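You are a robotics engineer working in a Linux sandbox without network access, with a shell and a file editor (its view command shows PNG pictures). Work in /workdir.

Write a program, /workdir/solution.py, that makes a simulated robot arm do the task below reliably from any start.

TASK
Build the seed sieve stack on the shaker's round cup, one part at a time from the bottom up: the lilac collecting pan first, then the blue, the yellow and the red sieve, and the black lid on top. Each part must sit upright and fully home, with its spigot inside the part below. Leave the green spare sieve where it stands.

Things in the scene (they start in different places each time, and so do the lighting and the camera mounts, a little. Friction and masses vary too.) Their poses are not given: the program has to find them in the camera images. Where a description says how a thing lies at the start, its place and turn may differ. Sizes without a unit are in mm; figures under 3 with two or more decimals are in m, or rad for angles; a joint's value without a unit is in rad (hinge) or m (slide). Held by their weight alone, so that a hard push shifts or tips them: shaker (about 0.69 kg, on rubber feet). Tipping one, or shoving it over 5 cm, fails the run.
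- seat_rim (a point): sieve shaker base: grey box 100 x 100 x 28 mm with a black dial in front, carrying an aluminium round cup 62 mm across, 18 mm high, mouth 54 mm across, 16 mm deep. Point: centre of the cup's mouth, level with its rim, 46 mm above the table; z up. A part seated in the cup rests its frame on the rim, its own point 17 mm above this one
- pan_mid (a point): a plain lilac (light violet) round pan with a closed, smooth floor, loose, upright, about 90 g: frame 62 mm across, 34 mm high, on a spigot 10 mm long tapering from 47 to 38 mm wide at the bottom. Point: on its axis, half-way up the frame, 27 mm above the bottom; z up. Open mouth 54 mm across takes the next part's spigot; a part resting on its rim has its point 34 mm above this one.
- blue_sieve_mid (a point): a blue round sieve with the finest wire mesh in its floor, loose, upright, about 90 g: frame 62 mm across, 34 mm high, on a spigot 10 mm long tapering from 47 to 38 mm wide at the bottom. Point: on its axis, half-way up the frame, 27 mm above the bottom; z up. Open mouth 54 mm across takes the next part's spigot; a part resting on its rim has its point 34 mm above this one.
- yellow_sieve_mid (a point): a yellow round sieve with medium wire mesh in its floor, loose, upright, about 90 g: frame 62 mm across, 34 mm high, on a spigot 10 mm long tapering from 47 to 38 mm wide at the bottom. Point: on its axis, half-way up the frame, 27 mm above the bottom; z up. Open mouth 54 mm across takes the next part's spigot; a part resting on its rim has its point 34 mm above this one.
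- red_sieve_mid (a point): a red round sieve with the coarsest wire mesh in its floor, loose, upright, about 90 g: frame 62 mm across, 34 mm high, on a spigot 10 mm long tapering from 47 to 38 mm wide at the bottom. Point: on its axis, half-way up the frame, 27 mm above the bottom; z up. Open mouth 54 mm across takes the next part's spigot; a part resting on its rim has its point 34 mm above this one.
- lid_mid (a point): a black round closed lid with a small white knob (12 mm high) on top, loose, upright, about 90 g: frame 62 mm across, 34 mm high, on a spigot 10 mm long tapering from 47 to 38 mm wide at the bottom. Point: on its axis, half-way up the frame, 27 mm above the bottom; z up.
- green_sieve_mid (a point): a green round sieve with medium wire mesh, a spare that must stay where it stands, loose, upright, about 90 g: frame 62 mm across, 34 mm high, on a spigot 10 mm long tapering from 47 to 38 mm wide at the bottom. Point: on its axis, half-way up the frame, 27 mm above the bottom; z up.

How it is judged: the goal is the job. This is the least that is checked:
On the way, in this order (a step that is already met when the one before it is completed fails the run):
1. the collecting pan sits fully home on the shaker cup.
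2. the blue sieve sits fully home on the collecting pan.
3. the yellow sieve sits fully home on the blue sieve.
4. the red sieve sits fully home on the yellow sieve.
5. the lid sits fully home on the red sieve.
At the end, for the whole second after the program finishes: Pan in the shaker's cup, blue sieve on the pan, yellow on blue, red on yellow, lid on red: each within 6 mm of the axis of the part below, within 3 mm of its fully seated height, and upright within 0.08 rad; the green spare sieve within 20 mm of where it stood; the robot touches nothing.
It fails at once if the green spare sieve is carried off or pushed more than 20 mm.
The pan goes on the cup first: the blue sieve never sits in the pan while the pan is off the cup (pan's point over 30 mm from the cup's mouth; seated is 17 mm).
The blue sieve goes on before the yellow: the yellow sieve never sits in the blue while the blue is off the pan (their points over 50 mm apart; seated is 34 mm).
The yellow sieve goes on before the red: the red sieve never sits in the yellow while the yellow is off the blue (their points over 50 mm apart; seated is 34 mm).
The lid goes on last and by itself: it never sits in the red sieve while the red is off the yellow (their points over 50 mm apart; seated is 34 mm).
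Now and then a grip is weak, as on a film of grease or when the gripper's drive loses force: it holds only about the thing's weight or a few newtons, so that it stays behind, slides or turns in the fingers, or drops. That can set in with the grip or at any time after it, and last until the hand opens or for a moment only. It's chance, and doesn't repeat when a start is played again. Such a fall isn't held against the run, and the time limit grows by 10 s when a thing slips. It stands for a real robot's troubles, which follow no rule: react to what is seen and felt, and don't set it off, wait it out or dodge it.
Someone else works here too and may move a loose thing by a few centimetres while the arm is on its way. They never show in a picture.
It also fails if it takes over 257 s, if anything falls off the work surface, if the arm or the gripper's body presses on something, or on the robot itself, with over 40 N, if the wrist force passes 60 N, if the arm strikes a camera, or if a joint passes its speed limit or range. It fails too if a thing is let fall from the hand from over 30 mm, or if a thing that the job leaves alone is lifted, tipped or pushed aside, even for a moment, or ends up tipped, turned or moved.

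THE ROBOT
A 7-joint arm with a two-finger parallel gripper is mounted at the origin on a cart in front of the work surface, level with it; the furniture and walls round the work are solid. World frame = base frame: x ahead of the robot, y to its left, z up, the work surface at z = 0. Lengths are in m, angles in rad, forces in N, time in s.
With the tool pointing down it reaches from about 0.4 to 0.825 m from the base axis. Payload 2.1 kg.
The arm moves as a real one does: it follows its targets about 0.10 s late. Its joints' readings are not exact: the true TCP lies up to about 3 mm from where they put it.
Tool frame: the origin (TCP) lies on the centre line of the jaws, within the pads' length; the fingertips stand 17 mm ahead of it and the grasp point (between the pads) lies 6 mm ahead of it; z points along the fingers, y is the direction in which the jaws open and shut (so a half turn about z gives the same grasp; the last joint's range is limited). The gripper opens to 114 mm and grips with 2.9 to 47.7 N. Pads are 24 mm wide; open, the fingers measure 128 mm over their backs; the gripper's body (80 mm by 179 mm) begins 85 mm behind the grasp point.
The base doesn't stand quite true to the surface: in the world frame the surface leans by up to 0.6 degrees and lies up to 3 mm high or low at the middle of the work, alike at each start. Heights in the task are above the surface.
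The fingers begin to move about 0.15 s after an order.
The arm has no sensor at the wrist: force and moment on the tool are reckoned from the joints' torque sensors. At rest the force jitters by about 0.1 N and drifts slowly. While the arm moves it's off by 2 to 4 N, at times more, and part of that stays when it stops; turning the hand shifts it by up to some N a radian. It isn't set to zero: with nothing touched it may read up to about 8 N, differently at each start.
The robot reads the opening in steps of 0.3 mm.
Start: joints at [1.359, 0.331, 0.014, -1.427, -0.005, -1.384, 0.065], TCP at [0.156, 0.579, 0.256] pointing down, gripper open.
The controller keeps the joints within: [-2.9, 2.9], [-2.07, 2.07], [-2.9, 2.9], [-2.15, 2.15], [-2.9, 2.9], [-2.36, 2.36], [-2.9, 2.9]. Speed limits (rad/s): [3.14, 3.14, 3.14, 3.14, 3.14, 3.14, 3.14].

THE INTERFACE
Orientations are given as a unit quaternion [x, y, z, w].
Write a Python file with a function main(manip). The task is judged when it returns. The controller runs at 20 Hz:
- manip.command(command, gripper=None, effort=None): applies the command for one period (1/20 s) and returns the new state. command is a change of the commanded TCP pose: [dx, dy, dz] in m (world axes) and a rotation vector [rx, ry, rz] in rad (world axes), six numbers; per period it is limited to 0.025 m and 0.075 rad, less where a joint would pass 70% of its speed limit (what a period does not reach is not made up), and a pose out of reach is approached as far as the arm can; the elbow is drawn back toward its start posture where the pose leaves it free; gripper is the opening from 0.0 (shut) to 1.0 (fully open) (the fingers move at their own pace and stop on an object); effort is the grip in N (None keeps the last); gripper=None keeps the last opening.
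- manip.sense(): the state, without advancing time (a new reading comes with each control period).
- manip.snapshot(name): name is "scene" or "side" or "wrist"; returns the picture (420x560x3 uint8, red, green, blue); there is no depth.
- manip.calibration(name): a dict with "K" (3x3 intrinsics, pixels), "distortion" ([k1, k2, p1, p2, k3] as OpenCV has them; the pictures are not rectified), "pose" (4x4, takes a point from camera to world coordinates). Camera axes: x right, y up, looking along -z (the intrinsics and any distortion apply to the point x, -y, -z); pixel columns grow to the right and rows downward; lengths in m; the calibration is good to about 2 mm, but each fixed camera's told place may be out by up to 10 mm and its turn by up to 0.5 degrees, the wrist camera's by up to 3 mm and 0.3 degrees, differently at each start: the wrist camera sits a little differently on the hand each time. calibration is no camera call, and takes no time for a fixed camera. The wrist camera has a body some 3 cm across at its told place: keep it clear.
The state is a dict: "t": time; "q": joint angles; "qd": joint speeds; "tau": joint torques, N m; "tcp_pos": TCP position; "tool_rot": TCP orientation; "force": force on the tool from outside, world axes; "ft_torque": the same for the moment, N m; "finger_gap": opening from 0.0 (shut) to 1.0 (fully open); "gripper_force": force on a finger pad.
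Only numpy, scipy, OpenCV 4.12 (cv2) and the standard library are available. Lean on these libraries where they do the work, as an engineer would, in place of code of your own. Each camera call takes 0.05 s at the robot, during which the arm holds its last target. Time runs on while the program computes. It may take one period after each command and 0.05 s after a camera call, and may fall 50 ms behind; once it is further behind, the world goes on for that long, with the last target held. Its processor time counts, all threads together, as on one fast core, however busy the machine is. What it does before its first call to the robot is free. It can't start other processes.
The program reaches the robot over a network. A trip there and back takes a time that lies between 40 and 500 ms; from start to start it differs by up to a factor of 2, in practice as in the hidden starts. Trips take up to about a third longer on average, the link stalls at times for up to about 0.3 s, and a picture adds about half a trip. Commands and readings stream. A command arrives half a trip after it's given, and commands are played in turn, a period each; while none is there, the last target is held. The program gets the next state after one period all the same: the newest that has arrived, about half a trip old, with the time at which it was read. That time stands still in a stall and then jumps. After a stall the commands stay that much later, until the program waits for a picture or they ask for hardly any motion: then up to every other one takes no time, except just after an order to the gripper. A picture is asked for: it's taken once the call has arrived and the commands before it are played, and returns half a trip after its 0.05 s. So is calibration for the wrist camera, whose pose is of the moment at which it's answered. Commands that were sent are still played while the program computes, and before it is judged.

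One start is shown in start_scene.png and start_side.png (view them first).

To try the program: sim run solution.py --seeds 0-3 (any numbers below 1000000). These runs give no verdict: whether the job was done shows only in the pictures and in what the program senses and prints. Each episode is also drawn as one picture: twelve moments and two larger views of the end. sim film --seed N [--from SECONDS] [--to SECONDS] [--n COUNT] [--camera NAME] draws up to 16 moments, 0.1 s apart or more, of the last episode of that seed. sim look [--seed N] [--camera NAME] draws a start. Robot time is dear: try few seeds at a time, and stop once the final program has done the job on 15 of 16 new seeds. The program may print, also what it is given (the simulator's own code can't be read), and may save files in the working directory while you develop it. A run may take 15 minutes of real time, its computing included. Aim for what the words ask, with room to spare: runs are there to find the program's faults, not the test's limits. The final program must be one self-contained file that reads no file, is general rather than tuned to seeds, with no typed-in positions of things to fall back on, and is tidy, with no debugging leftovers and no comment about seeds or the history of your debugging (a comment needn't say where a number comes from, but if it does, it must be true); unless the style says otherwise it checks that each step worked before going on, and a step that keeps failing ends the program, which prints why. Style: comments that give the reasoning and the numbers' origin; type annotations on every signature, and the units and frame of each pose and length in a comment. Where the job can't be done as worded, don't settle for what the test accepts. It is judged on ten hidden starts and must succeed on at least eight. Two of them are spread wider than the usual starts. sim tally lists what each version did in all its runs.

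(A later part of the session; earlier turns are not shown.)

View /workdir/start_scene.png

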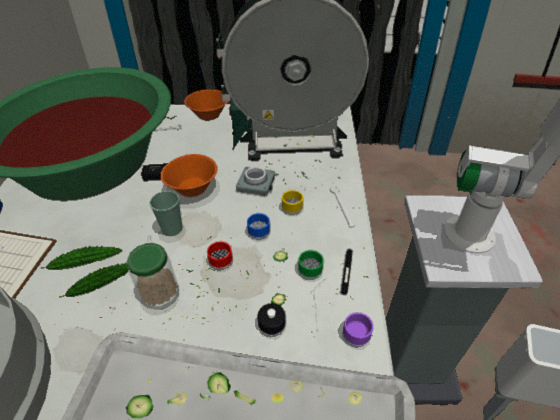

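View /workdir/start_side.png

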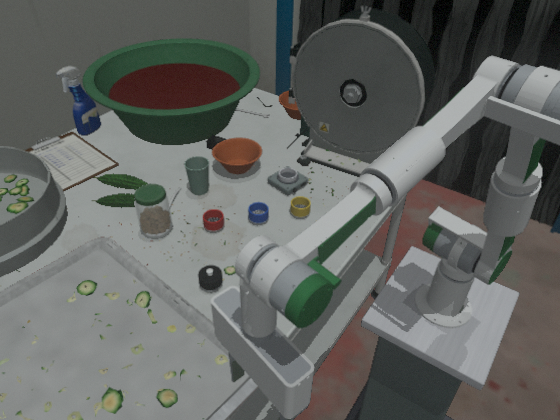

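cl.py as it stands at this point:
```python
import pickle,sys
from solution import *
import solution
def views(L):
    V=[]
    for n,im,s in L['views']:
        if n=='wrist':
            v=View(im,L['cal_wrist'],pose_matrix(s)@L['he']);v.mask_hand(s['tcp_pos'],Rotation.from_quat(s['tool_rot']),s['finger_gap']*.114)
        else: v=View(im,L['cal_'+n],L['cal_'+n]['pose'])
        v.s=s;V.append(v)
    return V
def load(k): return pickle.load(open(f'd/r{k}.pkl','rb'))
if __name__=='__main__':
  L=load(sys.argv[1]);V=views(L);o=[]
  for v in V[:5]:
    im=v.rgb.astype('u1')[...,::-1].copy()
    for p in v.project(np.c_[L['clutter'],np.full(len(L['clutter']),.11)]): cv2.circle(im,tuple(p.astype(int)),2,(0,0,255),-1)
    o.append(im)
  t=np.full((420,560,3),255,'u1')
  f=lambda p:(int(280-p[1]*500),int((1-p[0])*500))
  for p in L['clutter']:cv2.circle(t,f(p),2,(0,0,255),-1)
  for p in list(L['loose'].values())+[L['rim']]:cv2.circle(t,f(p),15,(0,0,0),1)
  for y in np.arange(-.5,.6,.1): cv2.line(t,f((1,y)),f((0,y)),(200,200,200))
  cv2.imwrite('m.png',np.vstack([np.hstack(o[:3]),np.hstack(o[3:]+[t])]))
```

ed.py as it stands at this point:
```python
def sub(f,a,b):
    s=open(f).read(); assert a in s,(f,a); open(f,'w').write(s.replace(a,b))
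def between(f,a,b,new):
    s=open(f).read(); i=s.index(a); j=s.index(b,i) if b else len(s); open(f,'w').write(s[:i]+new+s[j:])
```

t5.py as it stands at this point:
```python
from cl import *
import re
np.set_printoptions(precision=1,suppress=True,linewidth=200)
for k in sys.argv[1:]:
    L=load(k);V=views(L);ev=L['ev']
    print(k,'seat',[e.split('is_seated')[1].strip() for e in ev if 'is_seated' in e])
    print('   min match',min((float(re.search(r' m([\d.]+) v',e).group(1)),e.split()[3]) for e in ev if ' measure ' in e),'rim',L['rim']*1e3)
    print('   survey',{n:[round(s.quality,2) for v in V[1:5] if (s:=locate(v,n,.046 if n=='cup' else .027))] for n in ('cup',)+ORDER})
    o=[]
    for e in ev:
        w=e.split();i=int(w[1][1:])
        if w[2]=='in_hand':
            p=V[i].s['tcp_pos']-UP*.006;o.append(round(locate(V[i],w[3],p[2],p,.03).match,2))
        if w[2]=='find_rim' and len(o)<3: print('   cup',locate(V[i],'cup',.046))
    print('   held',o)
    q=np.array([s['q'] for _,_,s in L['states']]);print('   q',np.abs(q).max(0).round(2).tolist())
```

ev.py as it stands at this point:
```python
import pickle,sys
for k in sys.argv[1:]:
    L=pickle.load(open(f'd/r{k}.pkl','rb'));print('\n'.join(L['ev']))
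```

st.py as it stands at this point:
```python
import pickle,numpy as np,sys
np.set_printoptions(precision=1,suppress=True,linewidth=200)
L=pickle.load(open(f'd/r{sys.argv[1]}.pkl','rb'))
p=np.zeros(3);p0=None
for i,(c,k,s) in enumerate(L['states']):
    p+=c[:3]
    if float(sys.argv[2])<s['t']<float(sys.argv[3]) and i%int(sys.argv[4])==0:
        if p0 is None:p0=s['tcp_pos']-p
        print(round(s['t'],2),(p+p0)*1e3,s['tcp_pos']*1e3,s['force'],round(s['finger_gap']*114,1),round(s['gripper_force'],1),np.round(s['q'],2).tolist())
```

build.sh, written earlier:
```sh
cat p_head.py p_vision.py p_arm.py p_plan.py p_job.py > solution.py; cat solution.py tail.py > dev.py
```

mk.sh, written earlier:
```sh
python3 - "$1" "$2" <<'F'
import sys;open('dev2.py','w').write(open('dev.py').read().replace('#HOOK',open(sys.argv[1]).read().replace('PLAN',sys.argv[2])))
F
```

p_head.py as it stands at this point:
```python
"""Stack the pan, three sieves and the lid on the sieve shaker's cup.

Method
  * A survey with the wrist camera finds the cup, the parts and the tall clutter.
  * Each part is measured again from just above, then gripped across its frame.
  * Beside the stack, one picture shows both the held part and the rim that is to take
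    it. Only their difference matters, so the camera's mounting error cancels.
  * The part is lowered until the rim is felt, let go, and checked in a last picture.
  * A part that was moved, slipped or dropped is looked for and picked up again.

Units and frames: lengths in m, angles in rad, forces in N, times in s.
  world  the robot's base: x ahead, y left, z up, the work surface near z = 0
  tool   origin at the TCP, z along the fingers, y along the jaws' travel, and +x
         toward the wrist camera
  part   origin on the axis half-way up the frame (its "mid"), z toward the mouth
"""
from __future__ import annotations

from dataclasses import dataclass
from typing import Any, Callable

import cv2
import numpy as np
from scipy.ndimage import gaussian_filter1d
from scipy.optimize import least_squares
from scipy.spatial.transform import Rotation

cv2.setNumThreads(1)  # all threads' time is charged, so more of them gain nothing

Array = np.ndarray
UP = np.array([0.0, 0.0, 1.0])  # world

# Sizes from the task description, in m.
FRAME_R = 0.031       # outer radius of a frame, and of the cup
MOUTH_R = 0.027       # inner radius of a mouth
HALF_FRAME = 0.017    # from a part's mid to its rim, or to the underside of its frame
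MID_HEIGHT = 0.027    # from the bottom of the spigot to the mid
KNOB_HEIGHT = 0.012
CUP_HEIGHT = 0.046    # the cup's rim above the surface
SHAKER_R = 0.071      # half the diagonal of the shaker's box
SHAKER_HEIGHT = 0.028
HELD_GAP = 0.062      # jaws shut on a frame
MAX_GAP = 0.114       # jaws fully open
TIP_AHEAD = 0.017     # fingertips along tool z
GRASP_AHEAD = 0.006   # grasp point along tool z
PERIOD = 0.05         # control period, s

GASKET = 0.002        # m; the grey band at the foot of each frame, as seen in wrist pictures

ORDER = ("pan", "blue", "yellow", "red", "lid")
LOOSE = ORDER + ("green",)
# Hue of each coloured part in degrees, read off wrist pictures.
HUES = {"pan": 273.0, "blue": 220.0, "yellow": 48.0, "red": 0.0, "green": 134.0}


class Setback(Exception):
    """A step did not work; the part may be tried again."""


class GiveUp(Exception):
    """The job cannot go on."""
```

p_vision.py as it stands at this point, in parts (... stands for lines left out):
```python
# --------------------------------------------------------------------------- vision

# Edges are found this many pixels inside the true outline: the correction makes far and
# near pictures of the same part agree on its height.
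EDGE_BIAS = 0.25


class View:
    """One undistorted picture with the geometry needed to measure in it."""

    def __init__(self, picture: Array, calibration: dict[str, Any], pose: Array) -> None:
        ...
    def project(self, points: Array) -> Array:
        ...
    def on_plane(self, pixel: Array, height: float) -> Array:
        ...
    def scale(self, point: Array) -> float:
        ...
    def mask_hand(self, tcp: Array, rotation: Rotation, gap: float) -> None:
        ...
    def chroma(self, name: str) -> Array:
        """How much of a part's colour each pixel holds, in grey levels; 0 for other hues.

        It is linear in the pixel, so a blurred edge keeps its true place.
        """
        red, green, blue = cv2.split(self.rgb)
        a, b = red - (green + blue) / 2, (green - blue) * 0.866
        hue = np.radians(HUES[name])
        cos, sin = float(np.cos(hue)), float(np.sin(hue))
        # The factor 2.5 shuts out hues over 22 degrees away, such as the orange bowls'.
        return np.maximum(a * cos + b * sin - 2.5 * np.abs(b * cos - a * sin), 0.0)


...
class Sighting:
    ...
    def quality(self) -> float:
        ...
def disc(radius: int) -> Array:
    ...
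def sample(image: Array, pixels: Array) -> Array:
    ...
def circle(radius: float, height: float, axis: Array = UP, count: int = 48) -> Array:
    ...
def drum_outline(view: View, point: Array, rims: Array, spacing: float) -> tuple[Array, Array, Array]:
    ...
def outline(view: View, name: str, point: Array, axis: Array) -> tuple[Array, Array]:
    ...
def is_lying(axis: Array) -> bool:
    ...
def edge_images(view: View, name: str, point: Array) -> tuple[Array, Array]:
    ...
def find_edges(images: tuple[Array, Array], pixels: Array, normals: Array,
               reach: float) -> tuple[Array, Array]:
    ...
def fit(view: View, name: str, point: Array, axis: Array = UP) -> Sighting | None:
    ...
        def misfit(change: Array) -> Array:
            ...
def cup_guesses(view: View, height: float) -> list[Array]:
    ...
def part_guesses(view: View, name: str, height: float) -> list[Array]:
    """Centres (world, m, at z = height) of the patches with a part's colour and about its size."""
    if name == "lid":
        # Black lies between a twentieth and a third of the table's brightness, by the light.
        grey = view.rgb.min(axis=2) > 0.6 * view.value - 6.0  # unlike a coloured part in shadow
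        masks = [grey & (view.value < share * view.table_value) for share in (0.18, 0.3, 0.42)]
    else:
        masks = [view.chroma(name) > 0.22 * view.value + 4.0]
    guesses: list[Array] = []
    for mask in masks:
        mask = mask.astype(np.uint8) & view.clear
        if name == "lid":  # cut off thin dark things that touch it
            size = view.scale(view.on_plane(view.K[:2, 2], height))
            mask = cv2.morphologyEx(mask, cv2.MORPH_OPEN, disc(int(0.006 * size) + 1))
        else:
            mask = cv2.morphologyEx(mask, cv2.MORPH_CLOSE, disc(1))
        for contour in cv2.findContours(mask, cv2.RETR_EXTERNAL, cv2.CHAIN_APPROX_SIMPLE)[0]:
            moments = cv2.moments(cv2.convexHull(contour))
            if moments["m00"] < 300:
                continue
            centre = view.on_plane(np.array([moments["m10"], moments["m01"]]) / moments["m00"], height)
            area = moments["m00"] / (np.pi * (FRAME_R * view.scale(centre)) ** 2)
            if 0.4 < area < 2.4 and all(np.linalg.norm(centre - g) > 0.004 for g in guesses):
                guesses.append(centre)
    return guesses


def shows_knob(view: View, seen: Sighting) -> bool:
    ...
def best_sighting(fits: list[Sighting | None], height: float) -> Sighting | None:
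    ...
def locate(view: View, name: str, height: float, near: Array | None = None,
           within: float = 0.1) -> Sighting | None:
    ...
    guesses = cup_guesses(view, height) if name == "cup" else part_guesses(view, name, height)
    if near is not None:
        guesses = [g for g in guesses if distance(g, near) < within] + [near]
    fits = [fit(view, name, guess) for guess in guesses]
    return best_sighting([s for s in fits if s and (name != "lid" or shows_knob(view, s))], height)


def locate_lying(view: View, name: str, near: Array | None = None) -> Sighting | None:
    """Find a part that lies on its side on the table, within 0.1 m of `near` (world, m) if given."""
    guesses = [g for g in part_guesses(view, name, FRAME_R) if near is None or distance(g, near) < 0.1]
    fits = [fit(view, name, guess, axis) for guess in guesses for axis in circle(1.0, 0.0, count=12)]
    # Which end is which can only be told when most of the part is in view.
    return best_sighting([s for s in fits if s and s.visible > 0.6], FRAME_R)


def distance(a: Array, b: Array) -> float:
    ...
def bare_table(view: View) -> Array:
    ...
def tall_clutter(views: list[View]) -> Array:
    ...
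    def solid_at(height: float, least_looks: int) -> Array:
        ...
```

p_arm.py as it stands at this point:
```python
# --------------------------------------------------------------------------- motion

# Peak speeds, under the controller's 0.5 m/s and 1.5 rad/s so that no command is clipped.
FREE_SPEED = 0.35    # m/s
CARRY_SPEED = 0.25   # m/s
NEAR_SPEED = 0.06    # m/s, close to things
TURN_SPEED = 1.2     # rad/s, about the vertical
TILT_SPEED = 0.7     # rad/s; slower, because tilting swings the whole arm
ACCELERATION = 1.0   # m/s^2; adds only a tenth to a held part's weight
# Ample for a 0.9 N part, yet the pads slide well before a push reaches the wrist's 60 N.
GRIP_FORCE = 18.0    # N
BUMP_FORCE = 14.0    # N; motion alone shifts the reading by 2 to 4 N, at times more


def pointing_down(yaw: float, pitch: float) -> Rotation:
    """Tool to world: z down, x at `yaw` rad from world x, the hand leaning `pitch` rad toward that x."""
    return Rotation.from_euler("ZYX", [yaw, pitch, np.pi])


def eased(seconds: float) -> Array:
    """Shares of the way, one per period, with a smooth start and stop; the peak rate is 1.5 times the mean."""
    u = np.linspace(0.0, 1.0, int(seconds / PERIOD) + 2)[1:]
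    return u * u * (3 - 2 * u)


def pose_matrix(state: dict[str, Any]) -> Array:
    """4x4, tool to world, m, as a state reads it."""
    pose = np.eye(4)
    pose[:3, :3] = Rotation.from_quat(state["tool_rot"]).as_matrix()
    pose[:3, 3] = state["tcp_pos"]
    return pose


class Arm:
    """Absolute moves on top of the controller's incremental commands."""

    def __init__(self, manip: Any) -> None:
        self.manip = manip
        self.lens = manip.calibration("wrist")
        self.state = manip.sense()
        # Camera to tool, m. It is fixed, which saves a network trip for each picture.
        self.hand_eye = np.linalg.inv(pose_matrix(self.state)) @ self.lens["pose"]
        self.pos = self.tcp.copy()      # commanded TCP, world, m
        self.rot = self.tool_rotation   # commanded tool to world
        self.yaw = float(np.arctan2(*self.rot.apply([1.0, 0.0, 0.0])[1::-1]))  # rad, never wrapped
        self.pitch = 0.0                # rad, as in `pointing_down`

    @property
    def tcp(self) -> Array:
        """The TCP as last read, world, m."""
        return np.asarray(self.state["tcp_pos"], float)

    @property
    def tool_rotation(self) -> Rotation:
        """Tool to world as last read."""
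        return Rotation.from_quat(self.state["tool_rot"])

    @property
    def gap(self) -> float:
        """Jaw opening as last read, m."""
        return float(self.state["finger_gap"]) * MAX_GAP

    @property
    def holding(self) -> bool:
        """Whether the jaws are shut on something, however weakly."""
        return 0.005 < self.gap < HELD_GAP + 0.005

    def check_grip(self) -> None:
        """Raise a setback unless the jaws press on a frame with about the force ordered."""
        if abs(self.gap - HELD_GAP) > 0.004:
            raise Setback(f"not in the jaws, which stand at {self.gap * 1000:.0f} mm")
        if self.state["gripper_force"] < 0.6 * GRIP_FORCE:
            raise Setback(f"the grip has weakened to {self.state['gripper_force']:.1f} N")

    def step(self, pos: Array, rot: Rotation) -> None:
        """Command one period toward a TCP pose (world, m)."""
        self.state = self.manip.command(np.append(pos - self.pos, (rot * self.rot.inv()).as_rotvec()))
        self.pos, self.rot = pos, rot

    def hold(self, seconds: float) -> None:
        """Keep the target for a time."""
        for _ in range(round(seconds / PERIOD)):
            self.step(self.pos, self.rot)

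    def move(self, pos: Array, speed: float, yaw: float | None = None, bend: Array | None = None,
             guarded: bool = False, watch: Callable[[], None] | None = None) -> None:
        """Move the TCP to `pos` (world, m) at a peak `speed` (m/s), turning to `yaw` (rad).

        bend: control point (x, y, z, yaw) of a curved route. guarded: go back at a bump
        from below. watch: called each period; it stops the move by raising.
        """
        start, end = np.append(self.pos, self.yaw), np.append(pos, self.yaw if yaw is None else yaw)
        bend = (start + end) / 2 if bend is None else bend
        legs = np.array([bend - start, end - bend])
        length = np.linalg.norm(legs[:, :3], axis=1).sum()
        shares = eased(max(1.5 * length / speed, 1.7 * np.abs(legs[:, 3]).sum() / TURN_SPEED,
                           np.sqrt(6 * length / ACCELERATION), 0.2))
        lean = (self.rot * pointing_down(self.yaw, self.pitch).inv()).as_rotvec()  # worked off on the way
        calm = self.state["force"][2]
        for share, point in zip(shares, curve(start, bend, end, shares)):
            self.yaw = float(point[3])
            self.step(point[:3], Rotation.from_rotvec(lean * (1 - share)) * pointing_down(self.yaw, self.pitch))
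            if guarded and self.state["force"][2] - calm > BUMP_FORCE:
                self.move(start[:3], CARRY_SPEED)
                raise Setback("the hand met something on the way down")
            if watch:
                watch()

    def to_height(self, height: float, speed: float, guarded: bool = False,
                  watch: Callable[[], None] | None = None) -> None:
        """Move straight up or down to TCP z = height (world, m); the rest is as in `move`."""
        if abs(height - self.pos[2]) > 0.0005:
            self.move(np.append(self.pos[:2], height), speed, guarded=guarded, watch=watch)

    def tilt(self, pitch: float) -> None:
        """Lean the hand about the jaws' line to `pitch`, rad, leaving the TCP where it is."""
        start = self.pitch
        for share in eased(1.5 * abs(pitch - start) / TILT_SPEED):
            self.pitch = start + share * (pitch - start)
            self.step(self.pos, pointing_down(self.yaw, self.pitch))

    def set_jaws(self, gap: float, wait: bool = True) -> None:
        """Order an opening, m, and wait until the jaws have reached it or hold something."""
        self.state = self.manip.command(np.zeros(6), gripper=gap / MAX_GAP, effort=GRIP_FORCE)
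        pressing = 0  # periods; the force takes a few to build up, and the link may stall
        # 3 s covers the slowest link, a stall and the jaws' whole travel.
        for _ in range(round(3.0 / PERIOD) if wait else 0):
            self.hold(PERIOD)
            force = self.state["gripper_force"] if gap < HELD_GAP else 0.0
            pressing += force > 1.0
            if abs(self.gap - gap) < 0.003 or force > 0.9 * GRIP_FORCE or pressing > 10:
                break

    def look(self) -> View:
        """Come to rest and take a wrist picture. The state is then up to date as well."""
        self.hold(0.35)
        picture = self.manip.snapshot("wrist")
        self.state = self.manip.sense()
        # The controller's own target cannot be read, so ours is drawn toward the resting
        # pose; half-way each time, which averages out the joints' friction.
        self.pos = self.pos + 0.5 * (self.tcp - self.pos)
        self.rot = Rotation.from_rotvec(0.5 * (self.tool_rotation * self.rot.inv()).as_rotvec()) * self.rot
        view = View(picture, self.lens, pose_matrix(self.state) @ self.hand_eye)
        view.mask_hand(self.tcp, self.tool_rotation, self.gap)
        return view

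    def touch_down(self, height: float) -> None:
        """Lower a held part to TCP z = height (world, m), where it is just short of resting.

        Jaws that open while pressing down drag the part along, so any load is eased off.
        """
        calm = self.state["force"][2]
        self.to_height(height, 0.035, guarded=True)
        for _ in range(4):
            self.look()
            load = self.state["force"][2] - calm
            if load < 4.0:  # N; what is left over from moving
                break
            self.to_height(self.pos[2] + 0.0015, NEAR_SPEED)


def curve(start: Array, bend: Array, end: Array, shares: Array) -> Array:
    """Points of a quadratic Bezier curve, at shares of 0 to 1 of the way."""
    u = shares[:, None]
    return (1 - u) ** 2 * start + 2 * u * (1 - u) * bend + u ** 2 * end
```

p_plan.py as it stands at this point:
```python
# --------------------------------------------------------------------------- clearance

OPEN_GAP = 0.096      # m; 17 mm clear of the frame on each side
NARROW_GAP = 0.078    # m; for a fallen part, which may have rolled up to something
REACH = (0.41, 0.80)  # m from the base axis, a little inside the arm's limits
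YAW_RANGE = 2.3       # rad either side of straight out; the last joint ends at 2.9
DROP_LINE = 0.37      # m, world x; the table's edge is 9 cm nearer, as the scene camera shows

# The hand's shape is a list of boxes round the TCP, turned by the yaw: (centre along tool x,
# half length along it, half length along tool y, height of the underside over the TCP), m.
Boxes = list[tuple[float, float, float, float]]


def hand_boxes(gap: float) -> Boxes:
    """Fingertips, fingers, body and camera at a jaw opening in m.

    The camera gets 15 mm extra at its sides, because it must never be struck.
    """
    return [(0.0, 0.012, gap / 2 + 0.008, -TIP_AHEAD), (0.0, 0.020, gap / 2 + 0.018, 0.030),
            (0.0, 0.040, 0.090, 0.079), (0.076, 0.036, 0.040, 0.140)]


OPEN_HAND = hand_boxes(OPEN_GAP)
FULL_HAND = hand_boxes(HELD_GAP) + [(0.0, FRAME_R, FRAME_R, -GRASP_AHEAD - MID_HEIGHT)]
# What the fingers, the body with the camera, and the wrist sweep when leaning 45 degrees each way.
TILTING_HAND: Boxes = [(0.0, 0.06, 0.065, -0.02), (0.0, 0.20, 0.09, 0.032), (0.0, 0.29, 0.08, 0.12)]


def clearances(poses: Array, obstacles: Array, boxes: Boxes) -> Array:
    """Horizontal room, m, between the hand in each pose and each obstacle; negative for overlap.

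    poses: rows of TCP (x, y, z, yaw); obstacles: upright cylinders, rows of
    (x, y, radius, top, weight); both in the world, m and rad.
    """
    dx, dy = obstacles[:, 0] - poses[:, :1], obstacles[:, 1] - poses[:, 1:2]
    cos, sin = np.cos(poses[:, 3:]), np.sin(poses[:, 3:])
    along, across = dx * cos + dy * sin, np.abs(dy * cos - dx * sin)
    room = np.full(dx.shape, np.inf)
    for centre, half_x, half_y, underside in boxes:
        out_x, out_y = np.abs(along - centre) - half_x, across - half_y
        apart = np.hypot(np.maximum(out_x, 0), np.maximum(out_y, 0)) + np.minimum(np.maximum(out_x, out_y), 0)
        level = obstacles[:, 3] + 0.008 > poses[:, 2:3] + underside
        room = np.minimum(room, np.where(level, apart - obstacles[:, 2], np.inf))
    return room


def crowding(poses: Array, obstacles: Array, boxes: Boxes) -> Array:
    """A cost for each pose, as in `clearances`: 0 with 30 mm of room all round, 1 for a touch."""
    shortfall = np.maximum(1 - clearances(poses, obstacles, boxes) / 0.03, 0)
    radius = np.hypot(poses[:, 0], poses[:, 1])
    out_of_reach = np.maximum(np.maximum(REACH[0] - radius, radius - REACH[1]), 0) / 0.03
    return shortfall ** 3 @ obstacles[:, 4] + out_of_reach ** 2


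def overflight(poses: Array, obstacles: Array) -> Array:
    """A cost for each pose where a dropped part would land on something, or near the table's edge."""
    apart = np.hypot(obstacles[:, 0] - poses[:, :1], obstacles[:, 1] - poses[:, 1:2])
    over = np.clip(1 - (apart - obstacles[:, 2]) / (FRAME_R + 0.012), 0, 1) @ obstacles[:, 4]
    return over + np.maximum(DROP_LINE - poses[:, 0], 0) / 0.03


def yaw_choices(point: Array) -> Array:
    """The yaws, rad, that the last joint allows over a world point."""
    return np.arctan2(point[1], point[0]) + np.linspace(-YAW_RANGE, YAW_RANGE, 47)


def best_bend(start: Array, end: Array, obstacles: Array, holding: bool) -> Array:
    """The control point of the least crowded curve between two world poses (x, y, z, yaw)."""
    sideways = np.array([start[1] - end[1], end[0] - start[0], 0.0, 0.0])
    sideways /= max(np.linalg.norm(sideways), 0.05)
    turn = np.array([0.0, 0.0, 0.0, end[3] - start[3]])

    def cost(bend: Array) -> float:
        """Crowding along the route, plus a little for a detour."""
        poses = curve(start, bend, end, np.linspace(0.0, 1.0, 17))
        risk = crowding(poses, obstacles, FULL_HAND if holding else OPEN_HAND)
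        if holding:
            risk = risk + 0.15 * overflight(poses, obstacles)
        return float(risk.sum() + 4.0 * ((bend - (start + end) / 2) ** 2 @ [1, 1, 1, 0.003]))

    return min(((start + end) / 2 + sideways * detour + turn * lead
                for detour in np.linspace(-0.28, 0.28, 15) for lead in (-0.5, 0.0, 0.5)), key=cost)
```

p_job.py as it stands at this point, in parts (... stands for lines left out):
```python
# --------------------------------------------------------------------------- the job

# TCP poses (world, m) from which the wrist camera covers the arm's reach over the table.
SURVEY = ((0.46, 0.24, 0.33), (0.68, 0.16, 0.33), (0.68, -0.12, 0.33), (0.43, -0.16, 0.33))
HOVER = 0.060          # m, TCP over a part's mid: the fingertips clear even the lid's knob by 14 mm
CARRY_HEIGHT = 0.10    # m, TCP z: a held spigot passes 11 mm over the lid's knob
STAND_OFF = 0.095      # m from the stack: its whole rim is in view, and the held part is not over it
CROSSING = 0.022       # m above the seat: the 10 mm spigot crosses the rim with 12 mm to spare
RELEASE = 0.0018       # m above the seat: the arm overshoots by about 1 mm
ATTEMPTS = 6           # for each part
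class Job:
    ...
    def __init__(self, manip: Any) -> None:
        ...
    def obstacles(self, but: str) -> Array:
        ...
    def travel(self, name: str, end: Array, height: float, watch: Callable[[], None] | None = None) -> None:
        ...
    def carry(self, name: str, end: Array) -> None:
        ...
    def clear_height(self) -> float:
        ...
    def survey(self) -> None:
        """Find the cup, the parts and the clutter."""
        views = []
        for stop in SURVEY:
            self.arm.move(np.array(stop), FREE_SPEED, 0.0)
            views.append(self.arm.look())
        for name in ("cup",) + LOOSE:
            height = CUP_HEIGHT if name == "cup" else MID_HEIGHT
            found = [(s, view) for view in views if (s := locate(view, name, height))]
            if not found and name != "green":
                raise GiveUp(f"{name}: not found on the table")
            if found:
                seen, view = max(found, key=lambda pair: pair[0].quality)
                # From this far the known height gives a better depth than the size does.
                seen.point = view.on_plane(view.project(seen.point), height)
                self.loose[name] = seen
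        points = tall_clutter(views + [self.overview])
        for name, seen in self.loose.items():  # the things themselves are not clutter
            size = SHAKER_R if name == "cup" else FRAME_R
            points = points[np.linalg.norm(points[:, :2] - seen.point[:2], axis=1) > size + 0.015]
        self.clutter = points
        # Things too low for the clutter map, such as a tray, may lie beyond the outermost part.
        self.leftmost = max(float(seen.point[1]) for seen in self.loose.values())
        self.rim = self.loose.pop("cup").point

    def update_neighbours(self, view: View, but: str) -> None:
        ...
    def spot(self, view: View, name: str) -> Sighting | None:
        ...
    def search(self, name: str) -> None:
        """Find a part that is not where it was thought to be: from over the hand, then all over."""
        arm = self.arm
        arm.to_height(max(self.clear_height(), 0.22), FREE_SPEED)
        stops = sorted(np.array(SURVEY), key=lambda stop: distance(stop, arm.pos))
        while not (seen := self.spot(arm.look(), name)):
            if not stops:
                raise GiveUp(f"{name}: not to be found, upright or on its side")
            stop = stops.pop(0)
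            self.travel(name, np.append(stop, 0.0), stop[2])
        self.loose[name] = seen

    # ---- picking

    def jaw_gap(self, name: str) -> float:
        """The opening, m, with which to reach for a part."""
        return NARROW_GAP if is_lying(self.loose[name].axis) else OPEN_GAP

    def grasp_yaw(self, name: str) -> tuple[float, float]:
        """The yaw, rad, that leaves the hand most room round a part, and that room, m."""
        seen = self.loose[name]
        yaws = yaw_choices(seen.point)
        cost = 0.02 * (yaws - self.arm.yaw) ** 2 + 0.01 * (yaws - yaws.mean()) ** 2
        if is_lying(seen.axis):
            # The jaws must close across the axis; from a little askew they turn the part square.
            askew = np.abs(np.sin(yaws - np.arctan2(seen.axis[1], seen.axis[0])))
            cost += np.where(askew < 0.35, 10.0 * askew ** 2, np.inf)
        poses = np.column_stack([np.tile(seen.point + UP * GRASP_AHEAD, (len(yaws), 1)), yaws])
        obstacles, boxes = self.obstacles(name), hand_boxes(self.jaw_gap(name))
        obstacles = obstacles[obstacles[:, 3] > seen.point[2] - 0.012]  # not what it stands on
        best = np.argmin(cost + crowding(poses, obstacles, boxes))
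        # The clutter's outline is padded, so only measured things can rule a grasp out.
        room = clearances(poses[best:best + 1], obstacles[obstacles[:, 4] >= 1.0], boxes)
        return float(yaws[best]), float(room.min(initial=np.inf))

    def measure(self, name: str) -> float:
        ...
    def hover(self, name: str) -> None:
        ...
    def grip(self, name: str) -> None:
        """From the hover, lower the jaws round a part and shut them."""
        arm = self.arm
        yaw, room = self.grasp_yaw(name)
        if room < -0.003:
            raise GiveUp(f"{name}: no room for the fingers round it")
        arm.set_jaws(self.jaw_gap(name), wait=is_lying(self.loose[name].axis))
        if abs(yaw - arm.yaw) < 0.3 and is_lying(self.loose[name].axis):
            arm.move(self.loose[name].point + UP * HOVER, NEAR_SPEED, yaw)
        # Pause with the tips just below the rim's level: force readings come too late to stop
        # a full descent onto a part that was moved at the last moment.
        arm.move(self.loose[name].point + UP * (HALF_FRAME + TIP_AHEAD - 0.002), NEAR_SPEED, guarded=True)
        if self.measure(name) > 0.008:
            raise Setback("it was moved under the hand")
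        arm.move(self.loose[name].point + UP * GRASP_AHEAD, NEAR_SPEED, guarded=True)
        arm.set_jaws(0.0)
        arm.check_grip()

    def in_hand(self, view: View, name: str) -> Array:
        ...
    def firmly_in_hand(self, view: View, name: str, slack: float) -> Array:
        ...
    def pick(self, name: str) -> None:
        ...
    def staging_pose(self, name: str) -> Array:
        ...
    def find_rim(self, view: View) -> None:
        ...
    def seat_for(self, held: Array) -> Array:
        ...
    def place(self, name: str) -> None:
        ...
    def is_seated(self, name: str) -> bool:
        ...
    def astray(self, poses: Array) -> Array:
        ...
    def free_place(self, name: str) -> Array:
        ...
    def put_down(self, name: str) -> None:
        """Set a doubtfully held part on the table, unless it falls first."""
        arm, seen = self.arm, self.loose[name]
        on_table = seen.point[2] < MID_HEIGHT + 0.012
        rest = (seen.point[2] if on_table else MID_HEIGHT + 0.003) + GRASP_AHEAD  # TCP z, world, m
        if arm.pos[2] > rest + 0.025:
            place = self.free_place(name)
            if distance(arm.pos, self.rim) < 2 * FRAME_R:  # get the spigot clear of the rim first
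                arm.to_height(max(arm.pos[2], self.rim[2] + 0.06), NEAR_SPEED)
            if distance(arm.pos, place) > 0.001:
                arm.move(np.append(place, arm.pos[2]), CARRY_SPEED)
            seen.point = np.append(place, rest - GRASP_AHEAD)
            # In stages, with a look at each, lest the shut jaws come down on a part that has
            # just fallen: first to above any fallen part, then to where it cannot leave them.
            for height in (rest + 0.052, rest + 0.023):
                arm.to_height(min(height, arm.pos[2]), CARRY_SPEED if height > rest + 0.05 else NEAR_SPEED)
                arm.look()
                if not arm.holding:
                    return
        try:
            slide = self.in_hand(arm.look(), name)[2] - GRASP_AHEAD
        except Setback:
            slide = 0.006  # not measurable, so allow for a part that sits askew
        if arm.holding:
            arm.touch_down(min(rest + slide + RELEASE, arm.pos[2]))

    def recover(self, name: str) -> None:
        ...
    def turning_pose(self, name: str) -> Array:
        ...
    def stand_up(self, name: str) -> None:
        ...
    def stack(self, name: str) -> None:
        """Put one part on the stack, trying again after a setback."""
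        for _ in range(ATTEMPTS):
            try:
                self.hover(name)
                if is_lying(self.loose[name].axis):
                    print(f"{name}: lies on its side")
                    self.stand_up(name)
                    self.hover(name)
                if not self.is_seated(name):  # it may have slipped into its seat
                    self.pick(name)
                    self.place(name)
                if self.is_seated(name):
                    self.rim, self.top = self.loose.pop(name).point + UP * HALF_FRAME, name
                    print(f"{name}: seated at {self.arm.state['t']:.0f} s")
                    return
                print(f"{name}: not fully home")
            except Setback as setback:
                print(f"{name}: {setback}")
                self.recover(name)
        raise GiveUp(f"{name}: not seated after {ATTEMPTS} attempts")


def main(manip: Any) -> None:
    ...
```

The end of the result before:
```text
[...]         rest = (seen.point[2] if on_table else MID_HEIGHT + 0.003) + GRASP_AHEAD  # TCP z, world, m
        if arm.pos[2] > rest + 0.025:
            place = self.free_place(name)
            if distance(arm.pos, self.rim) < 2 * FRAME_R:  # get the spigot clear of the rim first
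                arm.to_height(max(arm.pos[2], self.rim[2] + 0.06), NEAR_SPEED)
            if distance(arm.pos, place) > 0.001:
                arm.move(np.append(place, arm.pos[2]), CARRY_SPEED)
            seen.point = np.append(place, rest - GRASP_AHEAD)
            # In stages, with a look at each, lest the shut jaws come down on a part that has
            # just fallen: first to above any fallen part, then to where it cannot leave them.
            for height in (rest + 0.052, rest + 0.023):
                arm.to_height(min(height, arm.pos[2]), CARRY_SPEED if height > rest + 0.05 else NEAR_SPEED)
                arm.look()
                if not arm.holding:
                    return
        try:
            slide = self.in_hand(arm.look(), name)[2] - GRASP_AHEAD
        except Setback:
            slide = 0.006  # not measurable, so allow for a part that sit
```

```bash
cd /workdir; cat > t6.py <<'E'
from cl import *
L=load(68397);im=L['views'][1][1]
def mk(p):
    T=np.eye(4);r=pointing_down(0,0);T[:3,:3]=r.as_matrix();T[:3,3]=p
    v=View(im,L['cal_wrist'],T@L['he']);v.mask_hand(np.array(p),r,.114);return v
def cov(S):
    V=[mk(p) for p in S]
    for x in np.arange(.80,.33,-.03):
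        print('%.2f'%x,''.join(str(min(9,int(10*max((sample(v.clear,v.project(np.array([x,y,.027])+np.vstack([circle(.031,.017),circle(.031,-.017)]))[None])>0).mean() for v in V)))) for y in np.arange(.45,-.36,-.015)))
cov(SURVEY);print();cov(((0.44, 0.28, 0.33), (0.68, 0.18, 0.33), (0.68, -0.12, 0.33), (0.43, -0.16, 0.33),(.43,.06,.33)))
for k in (52653,52327,81342,68397,70332,45992,84379):
    L=load(k);V=views(L);o={}
    for n,p in list(L['loose'].items())+[('bowl',np.array([.8,-.17,.05]))]:
        if n=='lid':continue
        h=[]
        for v in V[1:5]:
            c=sample(v.rgb,v.project(p+circle(.029,.017))[None])[0];c=c[(c.max(1)-c.min(1))>.35*c.max(1)+3]
            h+=list((c[:,0]-(c[:,1]+c[:,2])/2)+.866j*(c[:,1]-c[:,2]))
        o[n]=round(np.degrees(np.angle(np.sum(h)))%360)
    print(o)
E
python3 t6.py
```

```text
0.80 9999999999999999999999999999999999999999999999999999999
0.77 9999999999999999999999999999999999999999999999999999999
0.74 9999999999999999999999999999999999999999999999999999999
0.71 9999999999999999999999999999999999999999999999999999999
0.68 9999999999999999999999999999999999999999999999999999999
0.65 9999999999999999999999999999999999999999999999999999999
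0.62 9999999999999999999999999999999999999999999999999999999
0.59 9999999999999999999999999999999999999999999999999999999
0.56 9999999999999999999999999999999999999999999999999999999
0.53 9999999999999999999999999999999999999999999999999999999
0.50 9999999999999999999999999999999999999999999999999999999
0.47 9999999999999999999999999999999999999999999999999999999
0.44 9999999999999999999999999999999999999999999999999999999
0.41 9999999999999999999999999999999999999999999999999999999
0.38 9987778999999999999999999999999999999999999999999999999
0.35 7654566799999999999999999999987799999999999999999998777

0.80 9999999999999999999999999999999999999999999999999999999
0.77 9999999999999999999999999999999999999999999999999999999
0.74 9999999999999999999999999999999999999999999999999999999
0.71 9999999999999999999999999999999999999999999999999999999
0.68 9999999999999999999999999999999999999999999999999999999
0.65 9999999999999999999999999999999999999999999999999999999
0.62 9999999999999999999999999999999999999999999999999999999
0.59 9999999999999999999999999999999999999999999999999999999
0.56 9999999999999999999999999999999999999999999999999999999
0.53 9999999999999999999999999999999999999999999999999999999
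0.50 9999999999999999999999999999999999999999999999999999999
0.47 9999999999999999999999999999999999999999999999999999999
0.44 9999999999999999999999999999999999999999999999999999999
0.41 9999999999999999999999999999999999999999999999999999999
0.38 9999999999999999999999999999999999999999999999999999999
0.35 8899999999999999999999999999999999999999999999999998777
{'pan': 274, 'blue': 220, 'yellow': 52, 'red': 2, 'green': 132, 'bowl': 18}
{'pan': 271, 'blue': 223, 'yellow': 52, 'red': 1, 'green': 135, 'bowl': 17}
{'pan': 268, 'blue': 222, 'yellow': 55, 'red': 1, 'green': 136, 'bowl': 18}
{'pan': 268, 'blue': 222, 'yellow': 49, 'red': 1, 'green': 135, 'bowl': 18}
{'pan': 271, 'blue': 223, 'yellow': 47, 'red': 1, 'green': 130, 'bowl': 17}
{'pan': 275, 'blue': 224, 'yellow': 54, 'red': 1, 'green': 132, 'bowl': 17}
{'pan': 271, 'blue': 223, 'yellow': 58, 'red': 1, 'green': 135, 'bowl': 18}
```

```bash
cd /workdir; python3 - <<'E'
from ed import *
sub('p_head.py','''read off wrist pictures.
HUES = {"pan": 273.0, "blue": 220.0, "yellow": 48.0, "red": 0.0, "green": 134.0}''','''measured in wrist pictures; the light shifts it by up to 6.
HUES = {"pan": 271.0, "blue": 222.0, "yellow": 52.0, "red": 1.0, "green": 134.0}''')
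sub('p_vision.py',"shuts out hues over 22 degrees away, such as the orange bowls'.","shuts out hues over 22 degrees away, and with them the other parts.")
sub('p_vision.py',"""the correction makes far and
# near pictures of the same part agree on its height.""","""the correction brings the heights
# measured in far and near pictures of a part closer together.""")
sub('p_vision.py',"# Black lies between a twentieth and a third of the table's brightness, by the light.","# How dark the black looks depends on light and shadow, so several thresholds are tried.")
sub('p_arm.py',"""# Ample for a 0.9 N part, yet the pads slide well before a push reaches the wrist's 60 N.
""","""# Ample for a 0.9 N part; with a friction of 1 the pads would slide at 36 N, under the wrist's 60.
""")
between('p_arm.py','def pointing_down','def eased','''def pointing_down(pos: Array, yaw: float, pitch: float) -> Rotation:
    """Tool to world for a TCP at `pos` (world, m): z down and x at `yaw` rad from world x.

    The hand leans `pitch` rad toward that x. Near the base, where the elbow's range ends (at
    about 0.415 m for a grasp on the table, less higher up), it also leans a little outward,
    which keeps the wrist, some 0.3 m up, far enough away.
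    """
    radius = np.hypot(pos[0], pos[1])
    outward = np.clip((0.435 - 0.3 * pos[2] - radius) / 0.3, 0.0, 0.15)
    return (Rotation.from_rotvec(np.cross(UP, pos) / radius * outward)
            * Rotation.from_euler("ZYX", [yaw, pitch, np.pi]))


''')
sub('p_arm.py','''        lean = (self.rot * pointing_down(self.yaw, self.pitch).inv()).as_rotvec()  # worked off on the way
''','''        # Any error in the hand's orientation is worked off on the way.
        error = (self.rot * pointing_down(self.pos, self.yaw, self.pitch).inv()).as_rotvec()
''')
sub('p_arm.py','''            self.step(point[:3], Rotation.from_rotvec(lean * (1 - share)) * pointing_down(self.yaw, self.pitch))
''','''            rot = pointing_down(point[:3], self.yaw, self.pitch)
            self.step(point[:3], Rotation.from_rotvec(error * (1 - share)) * rot)
''')
sub('p_arm.py','self.step(self.pos, pointing_down(self.yaw, self.pitch))','self.step(self.pos, pointing_down(self.pos, self.yaw, self.pitch))')
sub('p_plan.py','REACH = (0.41, 0.80)','REACH = (0.43, 0.80)')
sub('p_job.py','(0.46, 0.24, 0.33)','(0.43, 0.26, 0.33)')
between('p_job.py','        views = []\n        for stop in SURVEY','        points = tall_clutter','''        views: list[View] = []
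        for shift in (0.0, 0.06):  # m in world y; a second round looks past the fingers and shadows
            for stop in SURVEY:
                self.arm.move(np.add(stop, [0.0, shift, 0.0]), FREE_SPEED, 0.0)
                views.append(self.arm.look())
            self.loose = {name: seen for name in ("cup",) + LOOSE if (seen := locate_standing(views, name))}
            missing = [name for name in ("cup",) + LOOSE if name not in self.loose]
            if not missing:
                break
        else:
            raise GiveUp(f"not found on the table: {', '.join(missing)}")
''')
sub('p_vision.py','def locate_lying','''def locate_standing(views: list[View], name: str) -> Sighting | None:
    """The best sighting, in pictures from high up, of a thing that stands on the table."""
    height = CUP_HEIGHT if name == "cup" else MID_HEIGHT
    found = [(seen, view) for view in views if (seen := locate(view, name, height))]
    if not found:
        return None
    seen, view = max(found, key=lambda pair: pair[0].quality)
    # From this far the known height gives a better depth than the size does.
    seen.point = view.on_plane(view.project(seen.point), height)
    return seen


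def locate_lying''')
between('p_job.py','        if arm.pos[2] > rest + 0.025:','            # In stages','''        if arm.pos[2] > rest + 0.025:
            if not on_table or distance(arm.pos, seen.point) > 0.01:  # no longer over its old place
                place = self.free_place(name)
                over_stack = distance(arm.pos, self.rim) < 2 * FRAME_R
                height = max(arm.pos[2], self.rim[2] + 0.06 if over_stack else 0.0)  # spigot clear of the rim
                self.travel(name, np.array([*place, height, arm.yaw]), height)
                seen.point = np.append(place, rest - GRASP_AHEAD)
''')
between('p_job.py','            for height in (rest + 0.052','                arm.look()','''            for above, speed in ((0.052, CARRY_SPEED), (0.023, NEAR_SPEED)):
                arm.to_height(min(rest + above, arm.pos[2]), speed)
''')
between('p_job.py','        arm.set_jaws(self.jaw_gap(name), wait','        # Pause with','''        if is_lying(self.loose[name].axis):
            arm.set_jaws(NARROW_GAP)
            if abs(yaw - arm.yaw) < 0.3:  # square up to the axis as measured from the hover
                arm.move(self.loose[name].point + UP * HOVER, NEAR_SPEED, yaw)
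''')
between('p_job.py','    def jaw_gap','    def grasp_yaw','')
sub('p_job.py','''        obstacles, boxes = self.obstacles(name), hand_boxes(self.jaw_gap(name))
''','''        boxes = hand_boxes(NARROW_GAP) if is_lying(seen.axis) else OPEN_HAND
        obstacles = self.obstacles(name)
''')
E
sh build.sh; python3 t5.py 68397 52327 2>&1| grep survey; python3 - <<'E'
from cl import *
o=[]
for k in (68397,52327):
    V=views(load(k));o.append(np.hstack([v.rgb.astype('u1')[...,::-1] for v in V[1:4]]))
cv2.imwrite('m.png',np.vstack(o))
E
cat > hook3.py <<'E'
# test only: a part very near the base, a weak grip beside the stack, and a part let slide into its seat
_st=Job.stack;_fr=Job.firmly_in_hand;_ih=Job.in_hand;_once=set()
def _stack(self,name):
    a=self.arm
    if name=='pan':
        self.hover(name);self.pick(name)
        O=self.obstacles(name);b=np.linspace(-.45,.45,19);C=np.c_[.388*np.cos(b),.388*np.sin(b)];C=C[C[:,1]<-.13]
        c=C[(np.hypot(O[:,0]-C[:,:1],O[:,1]-C[:,1:])-O[:,2]).min(1).argmax()]
        c=np.array([.372,-.11]);z=self.loose[name].point[2]
        self.carry(name,np.array([*c,.06,a.yaw]));a.look();a.touch_down(z+.012);a.set_jaws(OPEN_GAP);self.loose[name].point=np.append(c,z);a.to_height(.15,.2)
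        print('TEST near',a.state['t'])
    _st(self,name)
Job.stack=_stack
def _f(self,view,name,slack):
    if name=='red' and slack>.006 and 'w' not in _once:
        _once.add('w');self.arm.manip.command(np.zeros(6),effort=4.);view=self.arm.look();self.arm.hold(.3);print('TEST weak',self.arm.state['t'])
    return _fr(self,view,name,slack)
Job.firmly_in_hand=_f
def _i(self,view,name):
    a=self.arm
    if name=='yellow' and distance(a.pos,self.rim)<.02 and 's' not in _once:
        _once.add('s');a.set_jaws(.07);a.hold(.4);a.to_height(a.pos[2]+.012,.06);a.set_jaws(0.);view=a.look();print('TEST slide',a.state['t'],a.gap)
    return _ih(self,view,name)
Job.in_hand=_i
E
sh mk.sh hook3.py x; sim run dev2.py --seeds 13
```

View /workdir/m.png

```text
   survey {'cup': [0.46, 1.0, 0.96], 'pan': [1.0, 1.0, 0.88], 'blue': [1.0, 1.0, 1.0], 'yellow': [0.67], 'red': [0.98, 0.99, 1.0, 0.92], 'lid': [0.91, 0.98, 0.73]}
   survey {'cup': [0.99, 0.96, 1.0], 'pan': [1.0, 1.0, 0.99], 'blue': [1.0, 0.52, 1.0, 1.0], 'yellow': [1.0, 1.0], 'red': [1.0, 1.0, 1.0, 0.62], 'lid': [1.0]}
seed 13: ran (169.37 s, 3.04 s of it while the program computed)
  peaks (forces smoothed over 0.04 s; joint_speed as a share of its limit): {'wrist_N': 3.83, 'joint_speed': 0.32}; upsets: ['pan was moved 32 mm at 15.1 s']
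  printed:
    TEST near 34.9583
    pan: seated at 55 s
    blue: seated at 75 s
    TEST slide 96.55 0.0005743174211731548
    yellow: it is not upright in the jaws
    yellow: seated at 102 s
    TEST weak 116.625
    red: the grip has weakened to 4.0 N
    red: seated at 147 s
    lid: seated at 168 s
    The stack is complete.
    saved 68397
seed 13 drawn, picture: /workdir/pics/film_16_13.png
1 run
```

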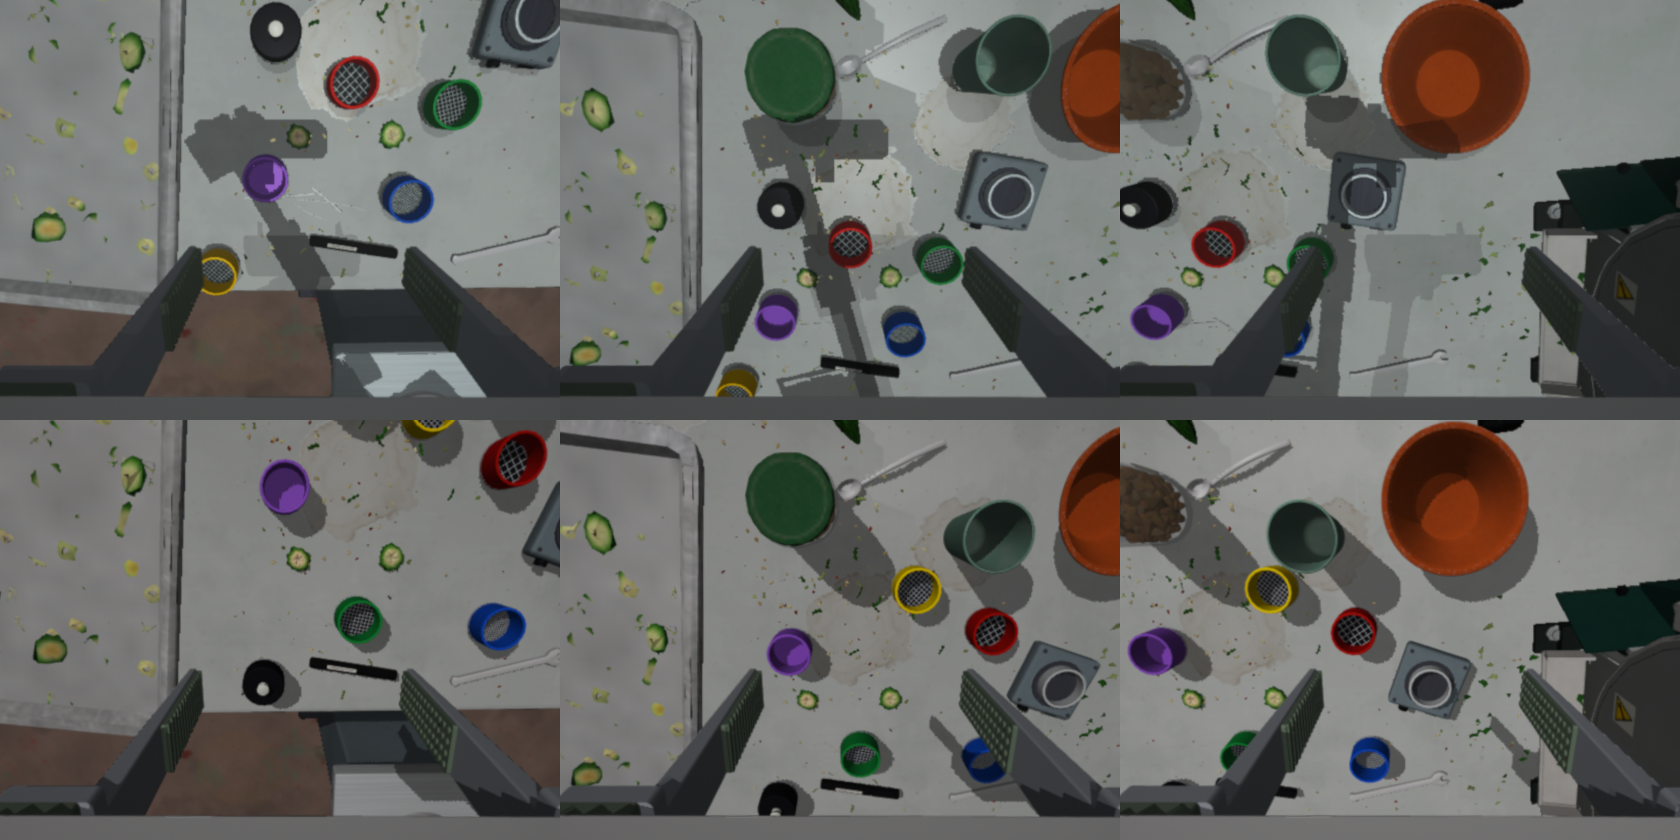

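```bash
cd /workdir; python3 ev.py 68397 | sed -n 1,16p | cut -c1-150; python3 st.py 68397 37 47 20; python3 - <<'E'
from cl import *
o=[]
L=load(84379);V=views(L)
X,Y=np.meshgrid(np.arange(.72,.30,-.001),np.arange(.46,.26,-.001),indexing='ij')
for v in (V[1],V[2],V[50],V[51],V[0]):
    t=sample(v.rgb,v.project(np.dstack([X,Y,0*X]))).astype('u1')[...,::-1].copy()
    for y in (.3,.35,.4): cv2.line(t,(round((.46-y)*1e3),0),(round((.46-y)*1e3),420),(255,255,0))
    o.append(t);print(v.origin)
cv2.imwrite('m.png',cv2.resize(np.hstack(o),None,fx=1.8,fy=1.8))
E
```

View /workdir/m.png

```text
10.7 v4 survey {'pan': array([463.3, 272.6,  27. ]), 'blue': array([432.6,  72.3,  27. ]), 'yellow': array([321.5, 347.1,  27. ]), 'red': array([582.9
16.4 v5 measure pan [445.9 245.4  27.2] m1.00 v1.00 d32.3 yaw 1.43 ax [0. 0. 1.]
19.0 v6 measure pan [445.3 244.8  26.7] m1.00 v1.00 d0.8 yaw 1.20 ax [0. 0. 1.]
21.0 v7 measure pan [445.2 245.1  27.2] m1.00 v1.00 d0.2 yaw 1.20 ax [0. 0. 1.]
24.6 v8 in_hand pan [-0.  1.  6.]
32.4 v10 touch_down exp 39.2 cmd 39.3
37.0 v11 measure pan [ 374.5 -107.8   23.7] m0.69 v1.00 d3.3 yaw 0.71 ax [0. 0. 1.]
39.0 v12 measure pan [ 373.8 -108.    25.3] m0.71 v1.00 d0.7 yaw 0.71 ax [0. 0. 1.]
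42.3 v13 in_hand pan [0.4 0.6 4. ]
47.3 v14 in_hand pan [0.7 1.4 4.2]
47.3 v14 find_rim [657.1 -56.4  47.8] yaw -0.09
49.5 v15 in_hand pan [0.7 1.4 4.2]
51.8 v16 touch_down exp 70.8 cmd 70.6
54.6 v17 measure pan [657.1 -56.5  63.4] m1.00 v1.00 d0.0 yaw -0.09 ax [0. 0. 1.]
54.6 v17 is_seated [-0.  -0.  -1.4]
57.9 v18 measure blue [429.6  73.1  26.9] m1.00 v1.00 d3.0 yaw -0.03 ax [0. 0. 1.]
38.82 [ 373.2 -108.8   73.4] [ 373.2 -108.8   73.4] [1.5 6.6 1.7] 95.9 0.0 [0.1, 0.2, -0.32, -2.08, 0.08, -0.96, -0.98]
40.67 [ 372.5 -109.    48.9] [ 374.4 -107.8   47.9] [1.4 6.9 2.5] 95.9 0.0 [0.08, 0.26, -0.31, -2.08, 0.1, -0.92, -1.0]
41.67 [ 372.5 -109.    56.5] [ 373.8 -108.    31.3] [2.3 7.1 2.4] 62.6 18.0 [0.07, 0.3, -0.3, -2.08, 0.12, -0.9, -1.02]
43.56 [ 372.5 -109.   104.6] [ 373.8 -107.9   49.4] [ 1.2  6.1 -2. ] 62.6 18.0 [0.08, 0.25, -0.31, -2.08, 0.1, -0.92, -1.0]
44.54 [ 422.2 -161.5  117.7] [ 376.6 -110.3  100.2] [0.9 6.7 0.1] 62.6 18.0 [0.12, 0.14, -0.33, -2.07, 0.06, -0.99, -0.95]
45.55 [ 521.7 -182.9  117.7] [ 462.4 -189.7  100.3] [ 0.4  7.8 -0.2] 62.6 18.0 [-0.03, 0.33, -0.33, -1.84, 0.13, -0.99, -0.88]
46.56 [561.  -67.5 117.7] [ 545.4 -146.8  100. ] [1.2 6.2 1.2] 62.6 18.0 [0.0, 0.43, -0.26, -1.69, 0.13, -1.04, -0.38]
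[0.54415624 0.25186412 0.49630096]
[0.76296628 0.17288428 0.49240281]
[0.68584096 0.31521413 0.25026163]
[0.68660841 0.31496398 0.22090294]
[0.48437967 0.78056135 0.80831524]
```

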